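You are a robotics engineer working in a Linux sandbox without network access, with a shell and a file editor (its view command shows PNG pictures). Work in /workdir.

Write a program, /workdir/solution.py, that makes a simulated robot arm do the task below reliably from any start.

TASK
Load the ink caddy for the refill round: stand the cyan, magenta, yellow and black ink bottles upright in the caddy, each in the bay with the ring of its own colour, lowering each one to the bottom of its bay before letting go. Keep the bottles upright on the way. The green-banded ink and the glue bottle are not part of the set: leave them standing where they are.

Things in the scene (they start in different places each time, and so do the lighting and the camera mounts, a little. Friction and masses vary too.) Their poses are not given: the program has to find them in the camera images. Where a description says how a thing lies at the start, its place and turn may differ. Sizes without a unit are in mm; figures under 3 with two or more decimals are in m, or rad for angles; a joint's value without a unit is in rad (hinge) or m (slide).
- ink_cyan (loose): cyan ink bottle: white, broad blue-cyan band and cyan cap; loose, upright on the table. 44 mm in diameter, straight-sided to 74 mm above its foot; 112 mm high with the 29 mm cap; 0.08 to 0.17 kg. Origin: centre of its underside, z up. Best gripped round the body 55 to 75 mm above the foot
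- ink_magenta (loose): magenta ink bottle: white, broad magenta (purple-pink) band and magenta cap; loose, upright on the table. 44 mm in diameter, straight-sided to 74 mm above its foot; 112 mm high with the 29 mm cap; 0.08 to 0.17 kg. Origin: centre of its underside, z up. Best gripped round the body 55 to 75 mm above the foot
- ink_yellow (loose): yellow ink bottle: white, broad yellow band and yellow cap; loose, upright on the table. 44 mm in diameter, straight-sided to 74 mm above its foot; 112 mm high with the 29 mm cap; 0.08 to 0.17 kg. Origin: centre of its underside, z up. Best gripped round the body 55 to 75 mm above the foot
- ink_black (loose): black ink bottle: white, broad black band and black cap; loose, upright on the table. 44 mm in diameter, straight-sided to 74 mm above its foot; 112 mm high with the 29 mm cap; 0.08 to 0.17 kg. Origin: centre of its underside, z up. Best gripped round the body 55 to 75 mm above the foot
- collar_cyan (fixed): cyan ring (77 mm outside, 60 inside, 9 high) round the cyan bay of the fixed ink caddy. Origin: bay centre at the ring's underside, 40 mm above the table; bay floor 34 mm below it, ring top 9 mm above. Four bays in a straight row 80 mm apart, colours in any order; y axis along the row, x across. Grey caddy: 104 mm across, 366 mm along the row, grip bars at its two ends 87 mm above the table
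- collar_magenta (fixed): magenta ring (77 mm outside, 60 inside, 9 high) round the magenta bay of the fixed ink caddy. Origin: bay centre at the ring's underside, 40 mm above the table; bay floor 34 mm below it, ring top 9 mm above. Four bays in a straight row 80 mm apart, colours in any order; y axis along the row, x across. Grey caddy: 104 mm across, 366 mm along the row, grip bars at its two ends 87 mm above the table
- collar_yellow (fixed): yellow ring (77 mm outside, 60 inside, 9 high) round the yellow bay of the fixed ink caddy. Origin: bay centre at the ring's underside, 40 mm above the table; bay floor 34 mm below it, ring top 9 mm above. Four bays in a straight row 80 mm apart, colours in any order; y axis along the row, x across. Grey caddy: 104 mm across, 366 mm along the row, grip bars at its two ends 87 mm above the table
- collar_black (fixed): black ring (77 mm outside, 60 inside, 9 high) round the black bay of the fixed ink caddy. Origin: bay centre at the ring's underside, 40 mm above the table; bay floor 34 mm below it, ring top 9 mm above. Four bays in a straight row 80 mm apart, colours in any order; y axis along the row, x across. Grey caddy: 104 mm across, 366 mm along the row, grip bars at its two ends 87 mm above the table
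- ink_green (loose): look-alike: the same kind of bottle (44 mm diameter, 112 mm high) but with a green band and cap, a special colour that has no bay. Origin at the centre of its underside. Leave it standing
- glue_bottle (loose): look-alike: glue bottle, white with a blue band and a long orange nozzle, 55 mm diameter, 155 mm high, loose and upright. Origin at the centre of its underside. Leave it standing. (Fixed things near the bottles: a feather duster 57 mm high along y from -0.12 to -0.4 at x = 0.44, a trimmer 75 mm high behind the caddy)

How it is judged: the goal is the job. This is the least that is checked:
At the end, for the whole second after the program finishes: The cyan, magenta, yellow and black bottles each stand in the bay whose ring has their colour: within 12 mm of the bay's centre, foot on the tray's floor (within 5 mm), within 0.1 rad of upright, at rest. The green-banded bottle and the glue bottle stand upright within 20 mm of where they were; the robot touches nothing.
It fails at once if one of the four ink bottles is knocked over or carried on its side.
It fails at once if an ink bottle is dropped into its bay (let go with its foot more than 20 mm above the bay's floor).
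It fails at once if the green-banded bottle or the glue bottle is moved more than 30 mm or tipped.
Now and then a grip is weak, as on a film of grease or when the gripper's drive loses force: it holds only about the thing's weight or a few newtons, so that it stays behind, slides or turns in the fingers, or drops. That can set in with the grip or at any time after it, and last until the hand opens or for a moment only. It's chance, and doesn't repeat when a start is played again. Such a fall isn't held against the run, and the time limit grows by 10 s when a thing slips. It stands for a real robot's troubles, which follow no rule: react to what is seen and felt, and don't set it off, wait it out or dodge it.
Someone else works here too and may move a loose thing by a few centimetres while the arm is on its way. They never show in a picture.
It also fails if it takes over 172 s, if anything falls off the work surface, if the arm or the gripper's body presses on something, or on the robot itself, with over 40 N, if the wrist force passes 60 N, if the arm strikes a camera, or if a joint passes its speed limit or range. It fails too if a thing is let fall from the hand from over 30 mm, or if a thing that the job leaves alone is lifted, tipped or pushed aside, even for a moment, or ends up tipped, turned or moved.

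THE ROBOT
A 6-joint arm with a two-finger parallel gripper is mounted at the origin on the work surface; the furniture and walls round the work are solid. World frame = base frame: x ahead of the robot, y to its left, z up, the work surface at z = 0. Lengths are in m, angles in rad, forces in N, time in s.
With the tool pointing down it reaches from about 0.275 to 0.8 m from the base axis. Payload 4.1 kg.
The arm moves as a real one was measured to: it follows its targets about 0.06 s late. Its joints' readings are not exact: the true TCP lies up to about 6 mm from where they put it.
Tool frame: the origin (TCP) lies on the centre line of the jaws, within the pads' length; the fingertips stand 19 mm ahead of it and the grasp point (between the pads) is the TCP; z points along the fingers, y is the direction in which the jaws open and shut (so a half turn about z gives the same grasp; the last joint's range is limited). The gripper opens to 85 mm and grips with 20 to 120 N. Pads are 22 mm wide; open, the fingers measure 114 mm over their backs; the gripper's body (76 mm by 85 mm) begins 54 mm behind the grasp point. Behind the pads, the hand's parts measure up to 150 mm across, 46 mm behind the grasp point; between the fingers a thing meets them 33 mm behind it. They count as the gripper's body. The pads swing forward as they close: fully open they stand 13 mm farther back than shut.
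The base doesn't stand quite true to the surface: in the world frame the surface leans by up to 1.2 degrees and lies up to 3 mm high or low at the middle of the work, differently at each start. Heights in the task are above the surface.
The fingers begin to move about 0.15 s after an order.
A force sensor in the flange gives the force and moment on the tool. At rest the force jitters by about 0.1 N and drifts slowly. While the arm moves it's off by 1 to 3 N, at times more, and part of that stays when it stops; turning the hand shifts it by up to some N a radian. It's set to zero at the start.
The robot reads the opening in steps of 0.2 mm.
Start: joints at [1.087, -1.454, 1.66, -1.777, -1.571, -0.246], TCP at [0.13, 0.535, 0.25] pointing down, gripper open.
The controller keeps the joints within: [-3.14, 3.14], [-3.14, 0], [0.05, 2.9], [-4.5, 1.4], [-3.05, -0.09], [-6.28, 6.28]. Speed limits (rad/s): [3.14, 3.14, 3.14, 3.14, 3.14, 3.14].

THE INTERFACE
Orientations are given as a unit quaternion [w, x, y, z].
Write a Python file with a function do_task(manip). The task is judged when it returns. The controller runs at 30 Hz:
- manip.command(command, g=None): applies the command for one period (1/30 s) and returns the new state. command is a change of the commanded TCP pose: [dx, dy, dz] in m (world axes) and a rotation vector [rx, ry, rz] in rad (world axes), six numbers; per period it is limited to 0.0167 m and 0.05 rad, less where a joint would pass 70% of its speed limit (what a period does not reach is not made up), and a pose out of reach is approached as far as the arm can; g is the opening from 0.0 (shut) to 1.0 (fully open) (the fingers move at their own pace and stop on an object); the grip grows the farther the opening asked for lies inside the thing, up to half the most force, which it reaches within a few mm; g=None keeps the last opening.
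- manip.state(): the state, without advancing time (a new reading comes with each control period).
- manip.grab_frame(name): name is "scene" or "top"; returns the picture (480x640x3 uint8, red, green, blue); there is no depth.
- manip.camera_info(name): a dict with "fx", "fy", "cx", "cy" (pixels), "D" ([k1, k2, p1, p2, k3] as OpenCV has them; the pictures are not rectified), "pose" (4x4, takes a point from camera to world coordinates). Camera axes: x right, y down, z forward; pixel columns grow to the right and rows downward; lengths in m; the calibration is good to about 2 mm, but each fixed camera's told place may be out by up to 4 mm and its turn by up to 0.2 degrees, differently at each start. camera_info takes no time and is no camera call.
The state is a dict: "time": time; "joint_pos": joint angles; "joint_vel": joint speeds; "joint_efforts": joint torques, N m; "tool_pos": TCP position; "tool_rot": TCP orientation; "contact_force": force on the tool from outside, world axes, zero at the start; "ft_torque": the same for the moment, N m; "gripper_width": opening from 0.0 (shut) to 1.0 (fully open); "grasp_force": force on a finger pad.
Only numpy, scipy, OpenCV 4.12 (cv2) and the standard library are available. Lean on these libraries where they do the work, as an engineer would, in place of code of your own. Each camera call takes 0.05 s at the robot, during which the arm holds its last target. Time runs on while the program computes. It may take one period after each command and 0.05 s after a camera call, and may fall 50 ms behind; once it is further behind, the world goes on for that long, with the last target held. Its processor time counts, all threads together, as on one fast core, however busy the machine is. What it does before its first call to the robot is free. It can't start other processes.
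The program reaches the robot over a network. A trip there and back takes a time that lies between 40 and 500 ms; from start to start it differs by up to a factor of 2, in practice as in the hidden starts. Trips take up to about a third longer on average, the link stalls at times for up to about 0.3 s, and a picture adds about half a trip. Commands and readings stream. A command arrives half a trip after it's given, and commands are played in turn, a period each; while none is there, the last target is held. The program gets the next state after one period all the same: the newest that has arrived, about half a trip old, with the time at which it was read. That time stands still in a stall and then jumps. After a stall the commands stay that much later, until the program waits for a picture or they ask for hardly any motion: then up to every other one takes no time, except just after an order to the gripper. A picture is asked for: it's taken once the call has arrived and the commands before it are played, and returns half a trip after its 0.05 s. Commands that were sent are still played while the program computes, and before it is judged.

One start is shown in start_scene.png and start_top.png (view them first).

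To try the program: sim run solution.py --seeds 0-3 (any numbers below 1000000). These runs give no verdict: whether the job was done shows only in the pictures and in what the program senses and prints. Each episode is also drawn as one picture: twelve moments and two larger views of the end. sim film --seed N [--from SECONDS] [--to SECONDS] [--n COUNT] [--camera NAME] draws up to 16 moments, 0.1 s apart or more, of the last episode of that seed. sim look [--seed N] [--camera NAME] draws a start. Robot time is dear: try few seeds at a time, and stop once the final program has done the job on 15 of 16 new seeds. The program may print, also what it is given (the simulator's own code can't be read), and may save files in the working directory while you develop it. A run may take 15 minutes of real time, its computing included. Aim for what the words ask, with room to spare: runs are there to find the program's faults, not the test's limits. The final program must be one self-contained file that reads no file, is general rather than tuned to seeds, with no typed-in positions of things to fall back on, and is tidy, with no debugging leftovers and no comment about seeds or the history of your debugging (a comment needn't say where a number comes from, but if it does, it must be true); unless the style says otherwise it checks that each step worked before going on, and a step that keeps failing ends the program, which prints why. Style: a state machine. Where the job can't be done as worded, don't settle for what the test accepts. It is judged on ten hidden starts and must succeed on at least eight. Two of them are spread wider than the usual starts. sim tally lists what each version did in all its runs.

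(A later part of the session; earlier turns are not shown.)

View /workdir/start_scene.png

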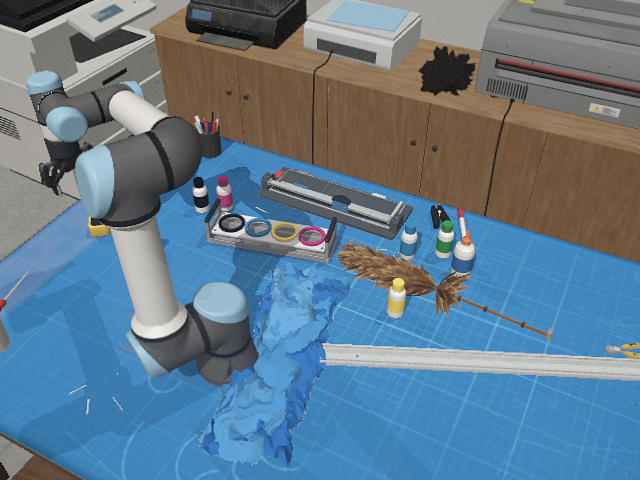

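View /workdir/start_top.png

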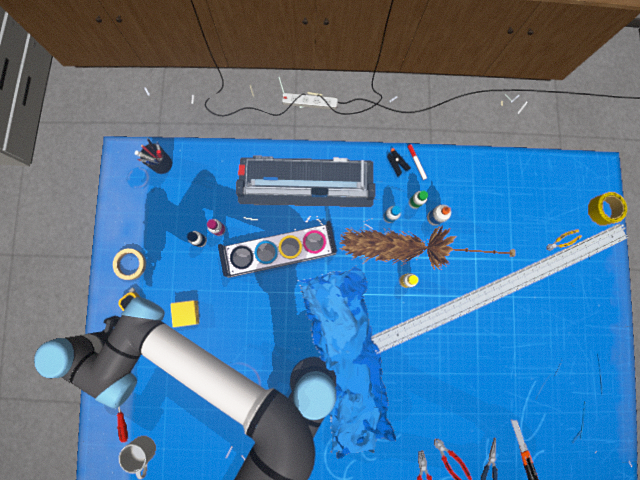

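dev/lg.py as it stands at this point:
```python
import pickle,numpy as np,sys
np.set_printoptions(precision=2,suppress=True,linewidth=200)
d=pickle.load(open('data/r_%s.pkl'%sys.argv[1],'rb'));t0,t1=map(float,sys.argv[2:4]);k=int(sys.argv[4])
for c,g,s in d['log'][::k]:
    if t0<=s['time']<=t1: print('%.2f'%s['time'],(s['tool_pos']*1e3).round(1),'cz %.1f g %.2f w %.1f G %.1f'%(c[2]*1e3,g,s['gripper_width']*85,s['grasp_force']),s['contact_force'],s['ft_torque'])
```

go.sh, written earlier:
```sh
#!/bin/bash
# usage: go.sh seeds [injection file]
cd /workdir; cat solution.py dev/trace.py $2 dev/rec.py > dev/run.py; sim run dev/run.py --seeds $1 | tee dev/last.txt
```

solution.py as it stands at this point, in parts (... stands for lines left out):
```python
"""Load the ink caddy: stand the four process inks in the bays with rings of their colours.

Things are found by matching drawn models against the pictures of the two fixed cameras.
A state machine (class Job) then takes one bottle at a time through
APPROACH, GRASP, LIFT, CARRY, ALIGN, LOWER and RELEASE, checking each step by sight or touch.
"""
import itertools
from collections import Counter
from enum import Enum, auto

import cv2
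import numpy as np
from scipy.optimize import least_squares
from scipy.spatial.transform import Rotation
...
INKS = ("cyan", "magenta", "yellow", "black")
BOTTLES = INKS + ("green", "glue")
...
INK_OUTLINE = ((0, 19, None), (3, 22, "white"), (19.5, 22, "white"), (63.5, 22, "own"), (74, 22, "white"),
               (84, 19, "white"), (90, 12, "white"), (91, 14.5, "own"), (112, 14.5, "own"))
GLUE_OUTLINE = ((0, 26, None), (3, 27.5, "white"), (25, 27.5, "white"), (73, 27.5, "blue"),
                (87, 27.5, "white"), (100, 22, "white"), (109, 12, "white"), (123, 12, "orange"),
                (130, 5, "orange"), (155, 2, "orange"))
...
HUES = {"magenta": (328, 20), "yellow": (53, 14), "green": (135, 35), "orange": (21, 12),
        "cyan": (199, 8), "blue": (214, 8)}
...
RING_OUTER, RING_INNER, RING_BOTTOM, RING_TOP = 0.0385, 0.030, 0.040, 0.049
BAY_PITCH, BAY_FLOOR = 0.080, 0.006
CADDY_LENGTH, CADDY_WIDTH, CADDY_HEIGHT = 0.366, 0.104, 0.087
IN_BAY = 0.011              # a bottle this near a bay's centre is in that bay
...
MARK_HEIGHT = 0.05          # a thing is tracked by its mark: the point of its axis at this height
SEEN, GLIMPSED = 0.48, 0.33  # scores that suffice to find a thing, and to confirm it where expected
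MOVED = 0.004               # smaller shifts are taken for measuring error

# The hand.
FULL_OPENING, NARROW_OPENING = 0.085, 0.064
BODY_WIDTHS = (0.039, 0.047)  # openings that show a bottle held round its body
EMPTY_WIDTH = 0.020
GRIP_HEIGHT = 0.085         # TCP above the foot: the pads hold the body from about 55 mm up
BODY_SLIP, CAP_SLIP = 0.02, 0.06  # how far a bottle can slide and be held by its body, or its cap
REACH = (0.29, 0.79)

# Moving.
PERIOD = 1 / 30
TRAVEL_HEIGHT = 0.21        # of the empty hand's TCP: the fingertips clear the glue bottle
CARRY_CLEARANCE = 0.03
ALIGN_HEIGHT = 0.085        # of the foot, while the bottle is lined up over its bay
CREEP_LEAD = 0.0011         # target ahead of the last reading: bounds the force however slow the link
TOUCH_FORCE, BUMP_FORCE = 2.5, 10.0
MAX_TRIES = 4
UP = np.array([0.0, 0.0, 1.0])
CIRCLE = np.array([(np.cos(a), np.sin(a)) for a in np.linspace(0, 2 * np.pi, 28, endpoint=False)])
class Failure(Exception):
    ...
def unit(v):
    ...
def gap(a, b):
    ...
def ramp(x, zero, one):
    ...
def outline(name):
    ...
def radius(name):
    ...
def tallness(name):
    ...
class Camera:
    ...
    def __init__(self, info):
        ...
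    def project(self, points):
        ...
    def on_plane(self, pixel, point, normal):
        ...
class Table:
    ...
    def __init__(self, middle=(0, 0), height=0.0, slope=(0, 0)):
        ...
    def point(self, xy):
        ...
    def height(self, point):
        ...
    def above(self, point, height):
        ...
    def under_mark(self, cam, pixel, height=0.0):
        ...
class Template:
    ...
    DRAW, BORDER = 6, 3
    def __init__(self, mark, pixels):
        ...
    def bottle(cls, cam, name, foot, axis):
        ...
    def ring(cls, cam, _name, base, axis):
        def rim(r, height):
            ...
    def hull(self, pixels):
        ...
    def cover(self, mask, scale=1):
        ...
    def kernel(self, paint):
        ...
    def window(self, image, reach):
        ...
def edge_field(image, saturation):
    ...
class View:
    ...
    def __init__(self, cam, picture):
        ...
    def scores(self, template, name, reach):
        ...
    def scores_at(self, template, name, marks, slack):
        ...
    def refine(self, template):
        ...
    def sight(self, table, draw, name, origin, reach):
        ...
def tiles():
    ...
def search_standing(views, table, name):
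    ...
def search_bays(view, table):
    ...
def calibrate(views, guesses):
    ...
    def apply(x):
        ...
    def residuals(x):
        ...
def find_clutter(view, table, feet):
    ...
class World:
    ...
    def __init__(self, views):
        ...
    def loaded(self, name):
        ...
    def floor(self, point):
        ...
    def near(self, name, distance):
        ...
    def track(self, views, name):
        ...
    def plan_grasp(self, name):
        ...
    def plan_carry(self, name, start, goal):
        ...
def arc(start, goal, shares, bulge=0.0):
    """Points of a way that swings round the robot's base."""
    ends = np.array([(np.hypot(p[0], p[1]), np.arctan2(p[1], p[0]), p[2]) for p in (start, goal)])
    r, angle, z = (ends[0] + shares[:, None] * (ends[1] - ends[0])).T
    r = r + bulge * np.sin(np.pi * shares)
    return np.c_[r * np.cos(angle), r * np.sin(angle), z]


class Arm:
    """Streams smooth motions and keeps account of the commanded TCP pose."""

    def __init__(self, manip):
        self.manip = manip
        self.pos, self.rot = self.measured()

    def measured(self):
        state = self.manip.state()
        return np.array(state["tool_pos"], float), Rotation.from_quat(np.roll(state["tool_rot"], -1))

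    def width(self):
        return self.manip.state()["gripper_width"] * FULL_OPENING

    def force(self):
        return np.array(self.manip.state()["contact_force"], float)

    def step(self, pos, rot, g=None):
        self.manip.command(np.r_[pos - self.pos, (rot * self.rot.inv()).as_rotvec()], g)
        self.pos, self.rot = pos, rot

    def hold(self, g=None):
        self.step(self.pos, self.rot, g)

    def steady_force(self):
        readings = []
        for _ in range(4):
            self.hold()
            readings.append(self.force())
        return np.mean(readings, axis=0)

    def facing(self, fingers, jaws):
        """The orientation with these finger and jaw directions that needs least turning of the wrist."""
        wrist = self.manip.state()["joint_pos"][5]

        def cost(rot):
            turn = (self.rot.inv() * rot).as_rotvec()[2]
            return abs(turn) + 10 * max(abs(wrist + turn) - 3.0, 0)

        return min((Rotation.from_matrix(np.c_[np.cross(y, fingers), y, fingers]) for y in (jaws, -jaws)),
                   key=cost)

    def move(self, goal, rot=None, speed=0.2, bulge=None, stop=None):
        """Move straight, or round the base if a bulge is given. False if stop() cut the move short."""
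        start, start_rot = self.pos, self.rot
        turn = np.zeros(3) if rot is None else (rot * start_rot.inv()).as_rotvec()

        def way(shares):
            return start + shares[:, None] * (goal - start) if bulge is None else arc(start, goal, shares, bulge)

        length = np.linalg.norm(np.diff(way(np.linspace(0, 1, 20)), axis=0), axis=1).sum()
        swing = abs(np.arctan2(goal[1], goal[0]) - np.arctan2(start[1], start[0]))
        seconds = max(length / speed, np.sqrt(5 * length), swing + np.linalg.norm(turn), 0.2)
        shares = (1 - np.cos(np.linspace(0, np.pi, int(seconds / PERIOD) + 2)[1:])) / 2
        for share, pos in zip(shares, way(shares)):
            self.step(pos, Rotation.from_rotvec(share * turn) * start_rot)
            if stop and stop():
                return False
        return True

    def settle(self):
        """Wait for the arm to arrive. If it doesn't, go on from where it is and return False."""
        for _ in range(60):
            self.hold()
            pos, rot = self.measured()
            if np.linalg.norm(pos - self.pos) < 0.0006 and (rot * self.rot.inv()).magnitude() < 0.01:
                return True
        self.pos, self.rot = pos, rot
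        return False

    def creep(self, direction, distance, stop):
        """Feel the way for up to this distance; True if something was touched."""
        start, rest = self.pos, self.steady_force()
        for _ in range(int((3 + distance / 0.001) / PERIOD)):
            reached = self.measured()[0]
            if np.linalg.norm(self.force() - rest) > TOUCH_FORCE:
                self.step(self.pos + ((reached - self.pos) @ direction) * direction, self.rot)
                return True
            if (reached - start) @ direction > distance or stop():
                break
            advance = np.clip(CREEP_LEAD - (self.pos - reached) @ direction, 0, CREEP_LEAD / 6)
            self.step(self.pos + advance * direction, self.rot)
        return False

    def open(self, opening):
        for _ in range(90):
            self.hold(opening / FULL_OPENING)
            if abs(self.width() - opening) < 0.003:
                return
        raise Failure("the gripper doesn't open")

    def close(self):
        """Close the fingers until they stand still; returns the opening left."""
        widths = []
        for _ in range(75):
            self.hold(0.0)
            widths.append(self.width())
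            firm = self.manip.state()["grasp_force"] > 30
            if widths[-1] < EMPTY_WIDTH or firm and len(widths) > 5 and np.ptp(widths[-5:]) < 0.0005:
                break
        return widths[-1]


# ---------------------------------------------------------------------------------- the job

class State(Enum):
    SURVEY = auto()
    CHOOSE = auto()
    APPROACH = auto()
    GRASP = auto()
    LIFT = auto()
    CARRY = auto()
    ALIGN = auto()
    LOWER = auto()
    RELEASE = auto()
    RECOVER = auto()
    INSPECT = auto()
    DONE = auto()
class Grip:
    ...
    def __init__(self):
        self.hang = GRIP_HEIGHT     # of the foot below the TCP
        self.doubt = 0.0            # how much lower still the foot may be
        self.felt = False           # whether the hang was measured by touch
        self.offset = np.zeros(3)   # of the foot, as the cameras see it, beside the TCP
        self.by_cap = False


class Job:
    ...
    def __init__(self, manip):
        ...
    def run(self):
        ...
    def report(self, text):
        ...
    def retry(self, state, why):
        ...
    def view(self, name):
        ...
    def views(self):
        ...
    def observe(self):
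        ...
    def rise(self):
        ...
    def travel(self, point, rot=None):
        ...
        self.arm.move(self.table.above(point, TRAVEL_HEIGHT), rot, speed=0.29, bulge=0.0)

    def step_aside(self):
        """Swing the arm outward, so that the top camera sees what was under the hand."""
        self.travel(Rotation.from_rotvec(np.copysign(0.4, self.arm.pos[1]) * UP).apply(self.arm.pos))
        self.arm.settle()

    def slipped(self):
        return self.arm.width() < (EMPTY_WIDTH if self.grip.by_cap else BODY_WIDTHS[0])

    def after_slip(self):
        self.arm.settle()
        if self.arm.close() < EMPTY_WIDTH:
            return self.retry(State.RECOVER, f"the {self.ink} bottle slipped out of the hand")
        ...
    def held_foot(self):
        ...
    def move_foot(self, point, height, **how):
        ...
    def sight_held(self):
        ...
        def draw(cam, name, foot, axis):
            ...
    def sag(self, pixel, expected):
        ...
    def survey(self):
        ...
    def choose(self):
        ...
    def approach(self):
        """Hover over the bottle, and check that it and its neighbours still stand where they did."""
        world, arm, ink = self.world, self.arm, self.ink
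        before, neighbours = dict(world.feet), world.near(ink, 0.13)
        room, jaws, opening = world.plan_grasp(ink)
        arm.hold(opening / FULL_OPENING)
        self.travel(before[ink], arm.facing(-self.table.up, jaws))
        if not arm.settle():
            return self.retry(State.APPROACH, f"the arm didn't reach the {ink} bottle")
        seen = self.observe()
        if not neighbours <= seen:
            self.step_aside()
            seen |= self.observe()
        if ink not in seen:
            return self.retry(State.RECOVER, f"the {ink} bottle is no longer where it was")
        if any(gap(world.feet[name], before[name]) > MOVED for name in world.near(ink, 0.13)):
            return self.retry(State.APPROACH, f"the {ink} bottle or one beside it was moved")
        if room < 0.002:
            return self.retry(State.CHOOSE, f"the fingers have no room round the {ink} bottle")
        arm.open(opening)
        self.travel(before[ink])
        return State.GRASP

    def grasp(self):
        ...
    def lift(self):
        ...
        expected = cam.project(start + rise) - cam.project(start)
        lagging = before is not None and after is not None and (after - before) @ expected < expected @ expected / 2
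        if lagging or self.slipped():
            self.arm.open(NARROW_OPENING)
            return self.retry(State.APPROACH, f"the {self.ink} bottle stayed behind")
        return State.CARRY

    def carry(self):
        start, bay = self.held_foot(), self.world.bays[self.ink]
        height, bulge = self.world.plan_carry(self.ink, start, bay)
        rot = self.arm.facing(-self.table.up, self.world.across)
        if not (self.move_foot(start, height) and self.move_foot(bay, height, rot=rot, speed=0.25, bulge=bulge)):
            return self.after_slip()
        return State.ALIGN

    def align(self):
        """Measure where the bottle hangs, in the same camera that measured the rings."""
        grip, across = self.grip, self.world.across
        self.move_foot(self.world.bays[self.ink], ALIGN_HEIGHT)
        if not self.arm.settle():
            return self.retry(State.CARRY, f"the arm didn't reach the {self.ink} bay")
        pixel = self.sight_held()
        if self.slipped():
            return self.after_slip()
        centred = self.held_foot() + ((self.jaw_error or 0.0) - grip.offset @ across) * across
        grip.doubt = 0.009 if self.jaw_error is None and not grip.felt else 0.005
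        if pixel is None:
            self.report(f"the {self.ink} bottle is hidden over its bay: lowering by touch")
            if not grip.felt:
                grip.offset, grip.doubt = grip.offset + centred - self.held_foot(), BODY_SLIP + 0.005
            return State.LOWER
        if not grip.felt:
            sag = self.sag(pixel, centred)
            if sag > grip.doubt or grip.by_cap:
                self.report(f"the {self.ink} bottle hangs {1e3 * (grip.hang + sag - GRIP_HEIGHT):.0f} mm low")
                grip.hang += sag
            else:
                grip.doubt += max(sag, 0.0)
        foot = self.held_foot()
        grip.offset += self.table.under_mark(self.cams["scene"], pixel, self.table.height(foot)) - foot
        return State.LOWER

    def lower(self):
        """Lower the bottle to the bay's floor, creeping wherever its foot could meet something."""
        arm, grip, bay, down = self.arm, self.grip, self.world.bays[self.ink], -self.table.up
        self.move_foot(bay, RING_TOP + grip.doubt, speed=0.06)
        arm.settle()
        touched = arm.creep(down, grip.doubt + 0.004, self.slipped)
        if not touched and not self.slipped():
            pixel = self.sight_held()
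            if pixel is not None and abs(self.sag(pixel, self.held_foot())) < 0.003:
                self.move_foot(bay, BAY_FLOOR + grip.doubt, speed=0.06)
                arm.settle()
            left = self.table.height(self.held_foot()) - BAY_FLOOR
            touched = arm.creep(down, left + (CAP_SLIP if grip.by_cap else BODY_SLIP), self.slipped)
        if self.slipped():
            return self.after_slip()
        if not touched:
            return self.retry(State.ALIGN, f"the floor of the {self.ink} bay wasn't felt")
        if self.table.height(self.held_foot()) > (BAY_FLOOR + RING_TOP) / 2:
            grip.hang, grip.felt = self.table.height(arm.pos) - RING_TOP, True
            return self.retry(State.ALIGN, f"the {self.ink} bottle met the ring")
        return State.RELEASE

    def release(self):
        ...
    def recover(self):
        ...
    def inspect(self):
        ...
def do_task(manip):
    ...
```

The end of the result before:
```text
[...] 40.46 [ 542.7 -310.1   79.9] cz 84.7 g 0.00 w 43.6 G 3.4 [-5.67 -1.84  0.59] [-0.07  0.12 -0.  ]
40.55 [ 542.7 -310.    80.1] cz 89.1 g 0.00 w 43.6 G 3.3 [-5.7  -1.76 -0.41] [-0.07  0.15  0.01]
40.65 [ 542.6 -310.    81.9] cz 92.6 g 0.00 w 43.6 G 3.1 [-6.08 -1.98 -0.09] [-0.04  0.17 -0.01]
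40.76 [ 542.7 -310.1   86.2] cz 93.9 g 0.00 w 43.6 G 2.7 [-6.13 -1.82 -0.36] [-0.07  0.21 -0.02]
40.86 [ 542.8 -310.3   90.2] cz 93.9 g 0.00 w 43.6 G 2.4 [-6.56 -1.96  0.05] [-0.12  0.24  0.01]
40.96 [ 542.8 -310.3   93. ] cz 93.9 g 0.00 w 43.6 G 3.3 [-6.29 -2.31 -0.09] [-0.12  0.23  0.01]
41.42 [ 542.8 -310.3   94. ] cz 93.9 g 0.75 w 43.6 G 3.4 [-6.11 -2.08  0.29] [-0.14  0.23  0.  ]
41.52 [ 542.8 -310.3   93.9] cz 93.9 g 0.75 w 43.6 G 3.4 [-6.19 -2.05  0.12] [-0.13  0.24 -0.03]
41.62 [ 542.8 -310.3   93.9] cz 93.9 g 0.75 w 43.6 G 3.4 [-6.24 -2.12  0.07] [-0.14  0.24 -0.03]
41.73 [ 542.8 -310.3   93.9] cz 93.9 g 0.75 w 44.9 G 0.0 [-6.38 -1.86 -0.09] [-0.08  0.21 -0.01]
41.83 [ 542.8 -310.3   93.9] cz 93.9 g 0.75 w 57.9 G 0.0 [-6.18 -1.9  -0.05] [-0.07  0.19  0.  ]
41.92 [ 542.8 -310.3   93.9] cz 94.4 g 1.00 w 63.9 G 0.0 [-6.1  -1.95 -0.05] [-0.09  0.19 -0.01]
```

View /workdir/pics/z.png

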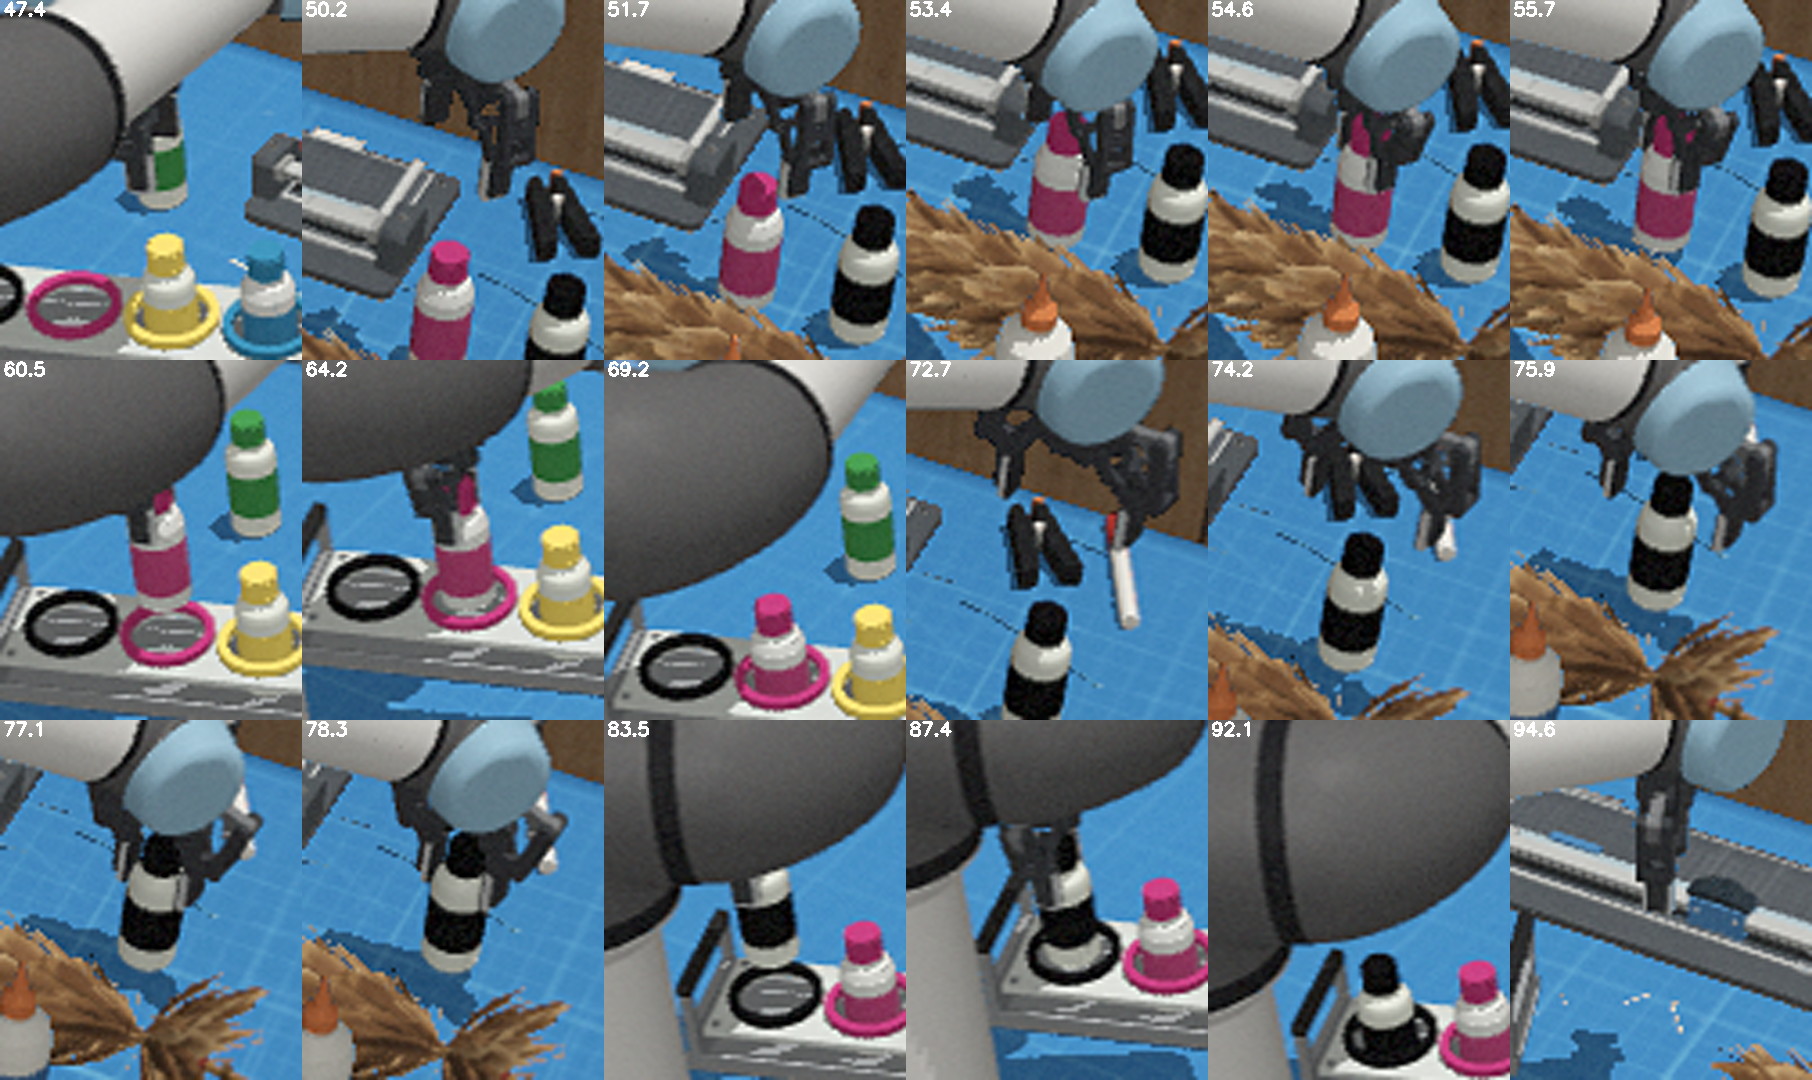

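```bash
cd /workdir; cat > dev/weak.py <<'E'
import pickle,numpy as np,sys
for h in sys.argv[1:]:
    d=pickle.load(open('data/r_%s.pkl'%h,'rb'));run=[];tg=None
    for c,g,s in d['log']+[(0,1,d['log'][-1][2])]:
        if g>0.45: tg=None
        elif tg is None and s['gripper_width']*85<44.5: tg=s['time']
        if g<0.45 and tg and s['grasp_force']<40: run.append((s,tg))
        elif run:
            a,b=run[0][0],run[-1][0]
            if b['time']-run[0][1]>0.3: print(h,'weak %.2f-%.2f (%.2f after grip) z %.0f->%.0f G med %.1f wmin %.1f then g=%.2f'%(a['time'],b['time'],a['time']-run[0][1],a['tool_pos'][2]*1e3,b['tool_pos'][2]*1e3,np.median([r[0]['grasp_force'] for r in run]),min(r[0]['gripper_width'] for r in run)*85,g))
            run=[]
E
python3 dev/weak.py 4428e0 8bb8ea; python3 dev/lg.py 8bb8ea 55.6 60.5 3
```

```bash
cd /workdir; python3 - <<'E'
s=open('solution.py').read()
s=s.replace('''        widths = []
        for _ in range(75):
            self.hold(0.0)''','''        for opening in np.arange(min(self.width(), 0.068), BODY_WIDTHS[0], -0.0012):
            self.hold(opening / FULL_OPENING)
        widths = []
        for _ in range(40):
            self.hold(0.0)''').replace("Close the fingers until they","Close the fingers gently until they")
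open('solution.py','w').write(s)
E
dev/go.sh 2-5;  python3 dev/weak.py $(awk '/rec /{print $2}' dev/last.txt)
```

```text
4428e0 weak 8.63-9.33 (0.55 after grip) z 90->104 G med 6.4 wmin 43.5 then g=0.75
4428e0 weak 40.29-40.98 (0.54 after grip) z 80->93 G med 3.3 wmin 43.6 then g=0.75
8bb8ea weak 9.42-23.12 (0.57 after grip) z 84->92 G med 18.2 wmin 43.2 then g=0.75
8bb8ea weak 55.83-55.93 (1.77 after grip) z 98->98 G med 17.1 wmin 42.8 then g=0.00
55.80 [ 537.5 -242.5   98. ] cz 102.8 g 0.00 w 42.2 G 61.0 [-6.87  2.96 -1.48] [ 0.02  0.02 -0.06]
55.91 [ 537.5 -242.5   98. ] cz 115.9 g 0.00 w 43.3 G 14.7 [-6.8   2.89 -1.42] [ 0.    0.   -0.05]
55.98 [ 537.4 -242.4   98.3] cz 135.1 g 0.00 w 42.0 G 60.9 [-6.91  2.74 -2.65] [ 0.03  0.01 -0.07]
56.11 [ 537.4 -242.3  104.7] cz 157.0 g 0.00 w 42.0 G 60.9 [-6.37  2.62 -3.49] [ 0.04  0.02 -0.07]
56.21 [ 537.7 -242.3  118.8] cz 177.5 g 0.00 w 42.0 G 60.9 [-6.33  1.88 -2.36] [ 0.02 -0.01 -0.08]
56.30 [ 538.2 -242.4  137.1] cz 192.9 g 0.00 w 42.0 G 60.9 [-7.49  1.84 -2.4 ] [ 0.03 -0.   -0.06]
56.41 [ 538.7 -242.5  160.8] cz 200.6 g 0.00 w 42.0 G 60.9 [-6.61  2.41 -1.39] [ 0.02 -0.01 -0.08]
56.51 [ 539.2 -242.5  180.8] cz 201.1 g 0.00 w 42.0 G 60.9 [-6.7   2.48 -1.31] [ 0.    0.   -0.06]
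56.60 [ 539.5 -242.5  194.1] cz 201.1 g 0.00 w 42.0 G 60.9 [-7.28  1.67 -0.77] [ 0.01  0.01 -0.07]
56.70 [ 539.7 -242.6  200.9] cz 201.2 g 0.00 w 42.0 G 60.9 [-6.99  2.86 -0.64] [ 0.01  0.04 -0.08]
56.81 [ 540.7 -241.4  201.2] cz 201.2 g 0.00 w 42.0 G 60.9 [-7.24  2.51 -1.1 ] [-0.06  0.08 -0.05]
56.91 [ 544.6 -237.8  201. ] cz 201.3 g 0.00 w 42.0 G 60.9 [-7.03  2.22 -0.74] [-0.04  0.07 -0.08]
56.99 [ 550.  -232.7  201.1] cz 201.4 g 0.00 w 42.0 G 60.9 [-7.59  1.76 -1.13] [-0.03  0.06 -0.08]
57.11 [ 560.7 -222.3  201.1] cz 201.5 g 0.00 w 42.0 G 60.9 [-7.31  1.77 -0.63] [-0.04  0.04 -0.08]
57.20 [ 571.4 -211.2  201.2] cz 201.6 g 0.00 w 42.0 G 60.9 [-7.14  3.49 -1.82] [-0.07  0.04 -0.08]
57.30 [ 584.8 -195.9  201.2] cz 201.7 g 0.00 w 42.0 G 60.9 [-6.96  2.94 -1.85] [-0.05  0.04 -0.07]
57.39 [ 598.4 -179.1  201.3] cz 201.8 g 0.00 w 42.0 G 60.9 [-7.58  1.59 -0.98] [-0.06  0.02 -0.09]
57.50 [ 615.1 -155.3  201.4] cz 201.9 g 0.00 w 42.0 G 60.9 [-7.63  2.29 -0.63] [-0.06  0.   -0.08]
57.59 [ 629.1 -131.9  201.5] cz 202.1 g 0.00 w 42.0 G 60.9 [-7.45  2.04 -1.81] [-0.04 -0.03 -0.09]
57.70 [ 644.1 -100.5  201.6] cz 202.2 g 0.00 w 42.0 G 60.9 [-7.14  3.13 -1.43] [-0.05 -0.06 -0.09]
57.81 [656.4 -65.2 201.7] cz 202.4 g 0.00 w 42.0 G 60.9 [-5.56  2.82 -1.05] [-0.04 -0.08 -0.08]
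57.91 [663.9 -29.9 201.9] cz 202.5 g 0.00 w 42.0 G 60.9 [-6.    3.47 -1.23] [-0.03 -0.12 -0.09]
58.01 [666.9   7.2 201.9] cz 202.7 g 0.00 w 42.0 G 60.9 [-7.5   4.4  -2.71] [-0.01 -0.12 -0.07]
58.11 [664.7  45.3 202.1] cz 202.8 g 0.00 w 42.0 G 60.9 [-7.1   2.82 -1.57] [ 0.01 -0.12 -0.06]
58.20 [657.8  80.1 202.2] cz 203.0 g 0.00 w 42.0 G 60.9 [-7.22  4.94 -1.92] [ 0.03 -0.12 -0.08]
58.31 [643.7 119.6 202.4] cz 203.1 g 0.00 w 42.0 G 60.9 [-6.41  4.77 -2.46] [ 0.08 -0.1  -0.09]
58.41 [625.3 153.6 202.6] cz 203.2 g 0.00 w 42.0 G 60.9 [-4.72  4.62 -1.32] [ 0.1  -0.09 -0.11]
58.50 [604.8 181.9 202.8] cz 203.4 g 0.00 w 42.0 G 60.9 [-7.63  4.47 -1.61] [ 0.12 -0.07 -0.09]
58.61 [577.2 211.1 202.9] cz 203.5 g 0.00 w 42.0 G 60.9 [-5.35  4.07 -0.96] [ 0.11 -0.04 -0.08]
58.70 [552.  232.  203.1] cz 203.6 g 0.00 w 42.0 G 60.9 [-5.49  3.89 -0.98] [ 0.12 -0.01 -0.1 ]
58.81 [521.6 252.1 203.3] cz 203.7 g 0.00 w 42.0 G 60.9 [-6.86  5.19 -1.79] [ 0.09  0.02 -0.1 ]
58.91 [494.1 266.7 203.4] cz 203.8 g 0.00 w 42.0 G 60.9 [-6.31  5.88 -1.32] [ 0.12  0.03 -0.11]
59.01 [468.2 277.7 203.5] cz 203.9 g 0.00 w 42.0 G 60.9 [-6.88  4.52 -1.98] [ 0.09  0.06 -0.11]
59.09 [448.5 284.7 203.6] cz 203.9 g 0.00 w 42.0 G 60.9 [-7.19  4.09 -1.5 ] [ 0.07  0.05 -0.1 ]
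59.21 [424.4 291.6 203.7] cz 203.9 g 0.00 w 42.0 G 60.9 [-6.73  5.6  -1.35] [ 0.08  0.09 -0.1 ]
59.30 [408.8 295.3 203.8] cz 204.0 g 0.00 w 42.0 G 60.9 [-6.84  5.26 -1.44] [ 0.07  0.09 -0.1 ]
59.41 [394.4 298.1 203.9] cz 204.0 g 0.00 w 42.0 G 60.9 [-7.06  4.28 -1.1 ] [ 0.06  0.11 -0.11]
59.51 [385.1 299.7 203.9] cz 199.3 g 0.00 w 42.0 G 60.9 [-6.48  5.27 -1.  ] [ 0.05  0.1  -0.08]
59.61 [379.8 300.5 203.9] cz 188.0 g 0.00 w 42.0 G 60.9 [-6.85  5.47 -1.39] [ 0.06  0.1  -0.12]
59.71 [378.4 300.7 203.5] cz 176.7 g 0.00 w 42.0 G 60.9 [-6.53  5.3  -0.06] [ 0.04  0.02 -0.1 ]
59.81 [378.5 300.7 197.4] cz 172.0 g 0.00 w 42.0 G 60.9 [-6.52  5.38 -0.82] [ 0.03 -0.   -0.11]
59.89 [378.2 300.7 187.8] cz 172.0 g 0.00 w 42.0 G 60.9 [-6.54  5.43 -1.25] [ 0.04  0.   -0.11]
60.00 [377.8 300.6 175.8] cz 172.0 g 0.00 w 42.0 G 60.9 [-6.76  5.26 -2.5 ] [ 0.03  0.   -0.11]
60.08 [377.7 300.5 172.1] cz 172.0 g 0.00 w 42.0 G 60.9 [-6.97  5.16 -2.17] [ 0.03  0.   -0.11]
```

```text
seed 2: ran (86.49 s, 1.52 s of it while the program computed)
  peaks (forces smoothed over 0.04 s; joint_speed as a share of its limit): {'wrist_N': 17.65, 'joint_speed': 0.35}; upsets: ['ink_cyan was moved 19 mm at 4.8 s']
  printed:
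    rec 08de8a
      22.3 s  black is in its bay, 1.5 mm off centre
      43.2 s  magenta is in its bay, 0.9 mm off centre
      62.6 s  cyan is in its bay, 2.2 mm off centre
      82.6 s  yellow is in its bay, 1.0 mm off centre
      85.0 s  the caddy is loaded
seed 3: ran (98.49 s, 1.68 s of it while the program computed)
  peaks (forces smoothed over 0.04 s; joint_speed as a share of its limit): {'wrist_N': 16.09, 'joint_speed': 0.34}; upsets: ['ink_cyan was moved 25 mm at 28.6 s']
  printed:
    rec 56965f
      24.4 s  yellow is in its bay, 1.3 mm off centre
      46.0 s  black is in its bay, 0.6 mm off centre
      49.1 s  the cyan bottle or one beside it was moved
      71.1 s  cyan is in its bay, 3.1 mm off centre
      94.8 s  magenta is in its bay, 2.8 mm off centre
      97.0 s  the caddy is loaded
seed 4: ran (93.44 s, 1.53 s of it while the program computed)
  peaks (forces smoothed over 0.04 s; joint_speed as a share of its limit): {'wrist_N': 19.87, 'joint_speed': 0.31}
  printed:
    rec 82aab5
      21.6 s  yellow is in its bay, 3.1 mm off centre
      29.9 s  the magenta bottle stayed behind
      31.5 s  the magenta bottle or one beside it was moved
      49.5 s  magenta is in its bay, 0.2 mm off centre
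      68.7 s  cyan is in its bay, 0.3 mm off centre
      89.6 s  black is in its bay, 0.2 mm off centre
      92.0 s  the caddy is loaded
seed 5: ran (98.28 s, 1.41 s of it while the program computed)
  peaks (forces smoothed over 0.04 s; joint_speed as a share of its limit): {'wrist_N': 18.53, 'joint_speed': 0.47}
  printed:
    rec 840b95
      25.3 s  cyan is in its bay, 0.7 mm off centre
      46.6 s  black is in its bay, 2.1 mm off centre
      72.0 s  magenta is in its bay, 2.2 mm off centre
      94.6 s  yellow is in its bay, 1.5 mm off centre
      96.8 s  the caddy is loaded
seed 2 drawn, picture: /workdir/pics/film_19_2.png
seed 3 drawn, picture: /workdir/pics/film_19_3.png
seed 4 drawn, picture: /workdir/pics/film_19_4.png
seed 5 drawn, picture: /workdir/pics/film_19_5.png
4 run
56965f weak 32.72-44.02 (0.64 after grip) z 86->92 G med 33.1 wmin 42.8 then g=0.75
82aab5 weak 28.50-29.04 (0.55 after grip) z 85->97 G med 6.8 wmin 43.5 then g=0.00
```

```bash
cd /workdir; python3 - <<'E'
s=open('solution.py').read()
def rep(a,b):
    global s
    assert s.count(a)==1,a
    s=s.replace(a,b)
rep("APPROACH, GRASP, LIFT, CARRY, ALIGN, LOWER and RELEASE, checking","APPROACH, DESCEND, GRASP, LIFT, CARRY, ALIGN, LOWER and RELEASE, checking")
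rep("EMPTY_WIDTH = 0.020\n","EMPTY_WIDTH = 0.020\nFIRM_FORCE = 40.0           # N on a pad; a sound grip gives about 60\n")
rep("    GRASP = auto()\n","    DESCEND = auto()\n    GRASP = auto()\n")
rep('''    def force(self):''','''    def firm(self):
        return self.manip.state()["grasp_force"] > FIRM_FORCE

    def force(self):''')
rep('''            firm = self.manip.state()["grasp_force"] > 30
            if widths[-1] < EMPTY_WIDTH or firm and''','''            if widths[-1] < EMPTY_WIDTH or self.firm() and''')
rep('''        self.by_cap = False
''','''        self.faltered = False       # whether the grip went weak since the hang was last measured
        self.by_cap = False
''')
rep('''    def slipped(self):
''','''    def slipped(self):
        """Watch the grip; True once the bottle has slid off the place where it was held."""
        self.grip.faltered |= not self.arm.firm()
''')
a=s.index("        return State.GRASP\n"); b=s.index("    def carry(self)")
s=s[:a]+'''        return State.DESCEND

    def descend(self):
        """Bring the fingertips to just above the cap."""
        return self.reach_down(tallness(self.ink) + 0.035, 0.15) or State.GRASP

    def grasp(self):
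        """Put the fingers round the bottle's body and close them."""
        trouble = self.reach_down(GRIP_HEIGHT, 0.06)
        if trouble:
            return trouble
        if not BODY_WIDTHS[0] < self.arm.close() < BODY_WIDTHS[1]:
            return self.retry(State.RECOVER, f"the fingers didn't close on the {self.ink} bottle's body")
        self.grip = Grip()
        return State.LIFT

    def lift(self):
        """Lift a little. Unless the bottle comes along in a firm grip, set it down and grip it anew."""
        arm, cam, up, rise = self.arm, self.cams["scene"], self.table.up, 0.012
        start, before = arm.pos, self.sight_held()
        arm.move(start + rise * up, speed=0.03)
        arm.settle()
        after, lag = self.sight_held(), 0.0
        if before is not None and after is not None:
            expected = cam.project(arm.pos) - cam.project(start)
            lag = rise * (1 - (after - before) @ expected / (expected @ expected))
        if lag < 0.003 and arm.firm() and not self.slipped():
            return State.CARRY
        if lag < rise - 0.002:
            arm.creep(-up, rise - lag, self.slipped)
        arm.open(NARROW_OPENING)
        return self.retry(State.GRASP, f"the grip on the {self.ink} bottle was weak")

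'''+s[b:]
rep('''    def slipped(self):
''','''    def reach_down(self, height, speed):
        """Lower the open hand over the bottle and look again; returns a state only if there is trouble."""
        world, arm, ink = self.world, self.arm, self.ink
        foot, rest = world.feet[ink], arm.force()
        free = arm.move(foot + height * self.table.up, speed=speed,
                        stop=lambda: np.linalg.norm(arm.force() - rest) > BUMP_FORCE)
        if not (free and arm.settle()):
            return self.retry(State.RECOVER, f"the hand met something on its way down to the {ink} bottle")
        world.track([self.view("scene")], ink)
        if gap(world.feet[ink], foot) > 2 * MOVED:
            return self.retry(State.APPROACH, f"the {ink} bottle has moved under the hand")
        return None

    def slipped(self):
''')
rep('''            if sag > grip.doubt or grip.by_cap:''','''            if sag > (0.002 if grip.faltered else grip.doubt) or grip.by_cap:''')
rep('''            if pixel is not None and abs(self.sag(pixel, self.held_foot())) < 0.003:
''','''            if pixel is not None:
                grip.hang += max(self.sag(pixel, self.held_foot()), 0.0)
''')
open('solution.py','w').write(s)
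E
dev/go.sh 6-11;  python3 dev/weak.py $(awk '/rec /{print $2}' dev/last.txt)
```

```text
seed 6: ran (82.98 s, 1.64 s of it while the program computed)
  peaks (forces smoothed over 0.04 s; joint_speed as a share of its limit): {'wrist_N': 19.0, 'joint_speed': 0.36}
  printed:
    rec 2e1515
      21.4 s  cyan is in its bay, 1.3 mm off centre
      39.1 s  black is in its bay, 0.7 mm off centre
      58.1 s  yellow is in its bay, 0.6 mm off centre
      79.2 s  magenta is in its bay, 2.1 mm off centre
      81.5 s  the caddy is loaded
seed 7: ran (85.63 s, 1.57 s of it while the program computed)
  peaks (forces smoothed over 0.04 s; joint_speed as a share of its limit): {'wrist_N': 15.07, 'joint_speed': 0.3}
  printed:
    rec 30f6b9
      21.7 s  yellow is in its bay, 2.9 mm off centre
      41.2 s  cyan is in its bay, 0.7 mm off centre
      61.6 s  magenta is in its bay, 2.3 mm off centre
      82.0 s  black is in its bay, 0.3 mm off centre
      84.1 s  the caddy is loaded
seed 8: ran (91.68 s, 1.67 s of it while the program computed)
  peaks (forces smoothed over 0.04 s; joint_speed as a share of its limit): {'wrist_N': 18.55, 'joint_speed': 0.51}; upsets: ['ink_cyan was moved 16 mm at 47.4 s']
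  printed:
    rec 6de490
      23.0 s  black is in its bay, 1.2 mm off centre
      41.0 s  yellow is in its bay, 0.2 mm off centre
      64.5 s  magenta is in its bay, 1.6 mm off centre
      67.5 s  the cyan bottle or one beside it was moved
      87.8 s  cyan is in its bay, 2.8 mm off centre
      90.2 s  the caddy is loaded
seed 9: ran (104.34 s, 1.57 s of it while the program computed)
  peaks (forces smoothed over 0.04 s; joint_speed as a share of its limit): {'wrist_N': 17.31, 'joint_speed': 0.48}; upsets: ['ink_cyan was moved 22 mm at 28.8 s']
  printed:
    rec 0cfe2d
      25.3 s  magenta is in its bay, 2.0 mm off centre
      29.7 s  the cyan bottle has moved under the hand
      53.1 s  cyan is in its bay, 0.6 mm off centre
      77.8 s  yellow is in its bay, 4.3 mm off centre
     100.8 s  black is in its bay, 3.7 mm off centre
     102.8 s  the caddy is loaded
seed 10: ran (104.67 s, 1.63 s of it while the program computed)
  peaks (forces smoothed over 0.04 s; joint_speed as a share of its limit): {'wrist_N': 20.24, 'joint_speed': 0.39}
  printed:
    rec 778392
      13.3 s  the grip on the black bottle was weak
      19.5 s  the grip on the black bottle was weak
      36.0 s  black is in its bay, 0.7 mm off centre
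      56.5 s  cyan is in its bay, 0.6 mm off centre
      78.5 s  yellow is in its bay, 3.9 mm off centre
     101.2 s  magenta is in its bay, 1.1 mm off centre
     103.1 s  the caddy is loaded
seed 11: ran (93.09 s, 1.43 s of it while the program computed)
  peaks (forces smoothed over 0.04 s; joint_speed as a share of its limit): {'wrist_N': 17.16, 'joint_speed': 0.37}
  printed:
    rec 4ba37e
      26.6 s  cyan is in its bay, 0.6 mm off centre
      38.1 s  the magenta bottle hangs 5 mm low
      46.6 s  magenta is in its bay, 0.8 mm off centre
      68.1 s  black is in its bay, 0.8 mm off centre
      89.7 s  yellow is in its bay, 1.1 mm off centre
      91.6 s  the caddy is loaded
seed 6 drawn, picture: /workdir/pics/film_25_6.png
seed 7 drawn, picture: /workdir/pics/film_25_7.png
seed 8 drawn, picture: /workdir/pics/film_25_8.png
seed 9 drawn, picture: /workdir/pics/film_25_9.png
seed 10 drawn, picture: /workdir/pics/film_25_10.png
seed 11 drawn, picture: /workdir/pics/film_25_11.png
6 run
30f6b9 weak 69.46-69.76 (0.52 after grip) z 76->78 G med 5.0 wmin 43.6 then g=0.00
0cfe2d weak 62.19-62.43 (0.77 after grip) z 88->88 G med 6.7 wmin 43.5 then g=0.00
778392 weak 9.44-9.78 (0.57 after grip) z 89->91 G med 6.9 wmin 43.5 then g=0.00
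4ba37e weak 37.49-37.52 (4.12 after grip) z 189->185 G med 13.7 wmin 43.3 then g=0.00
```

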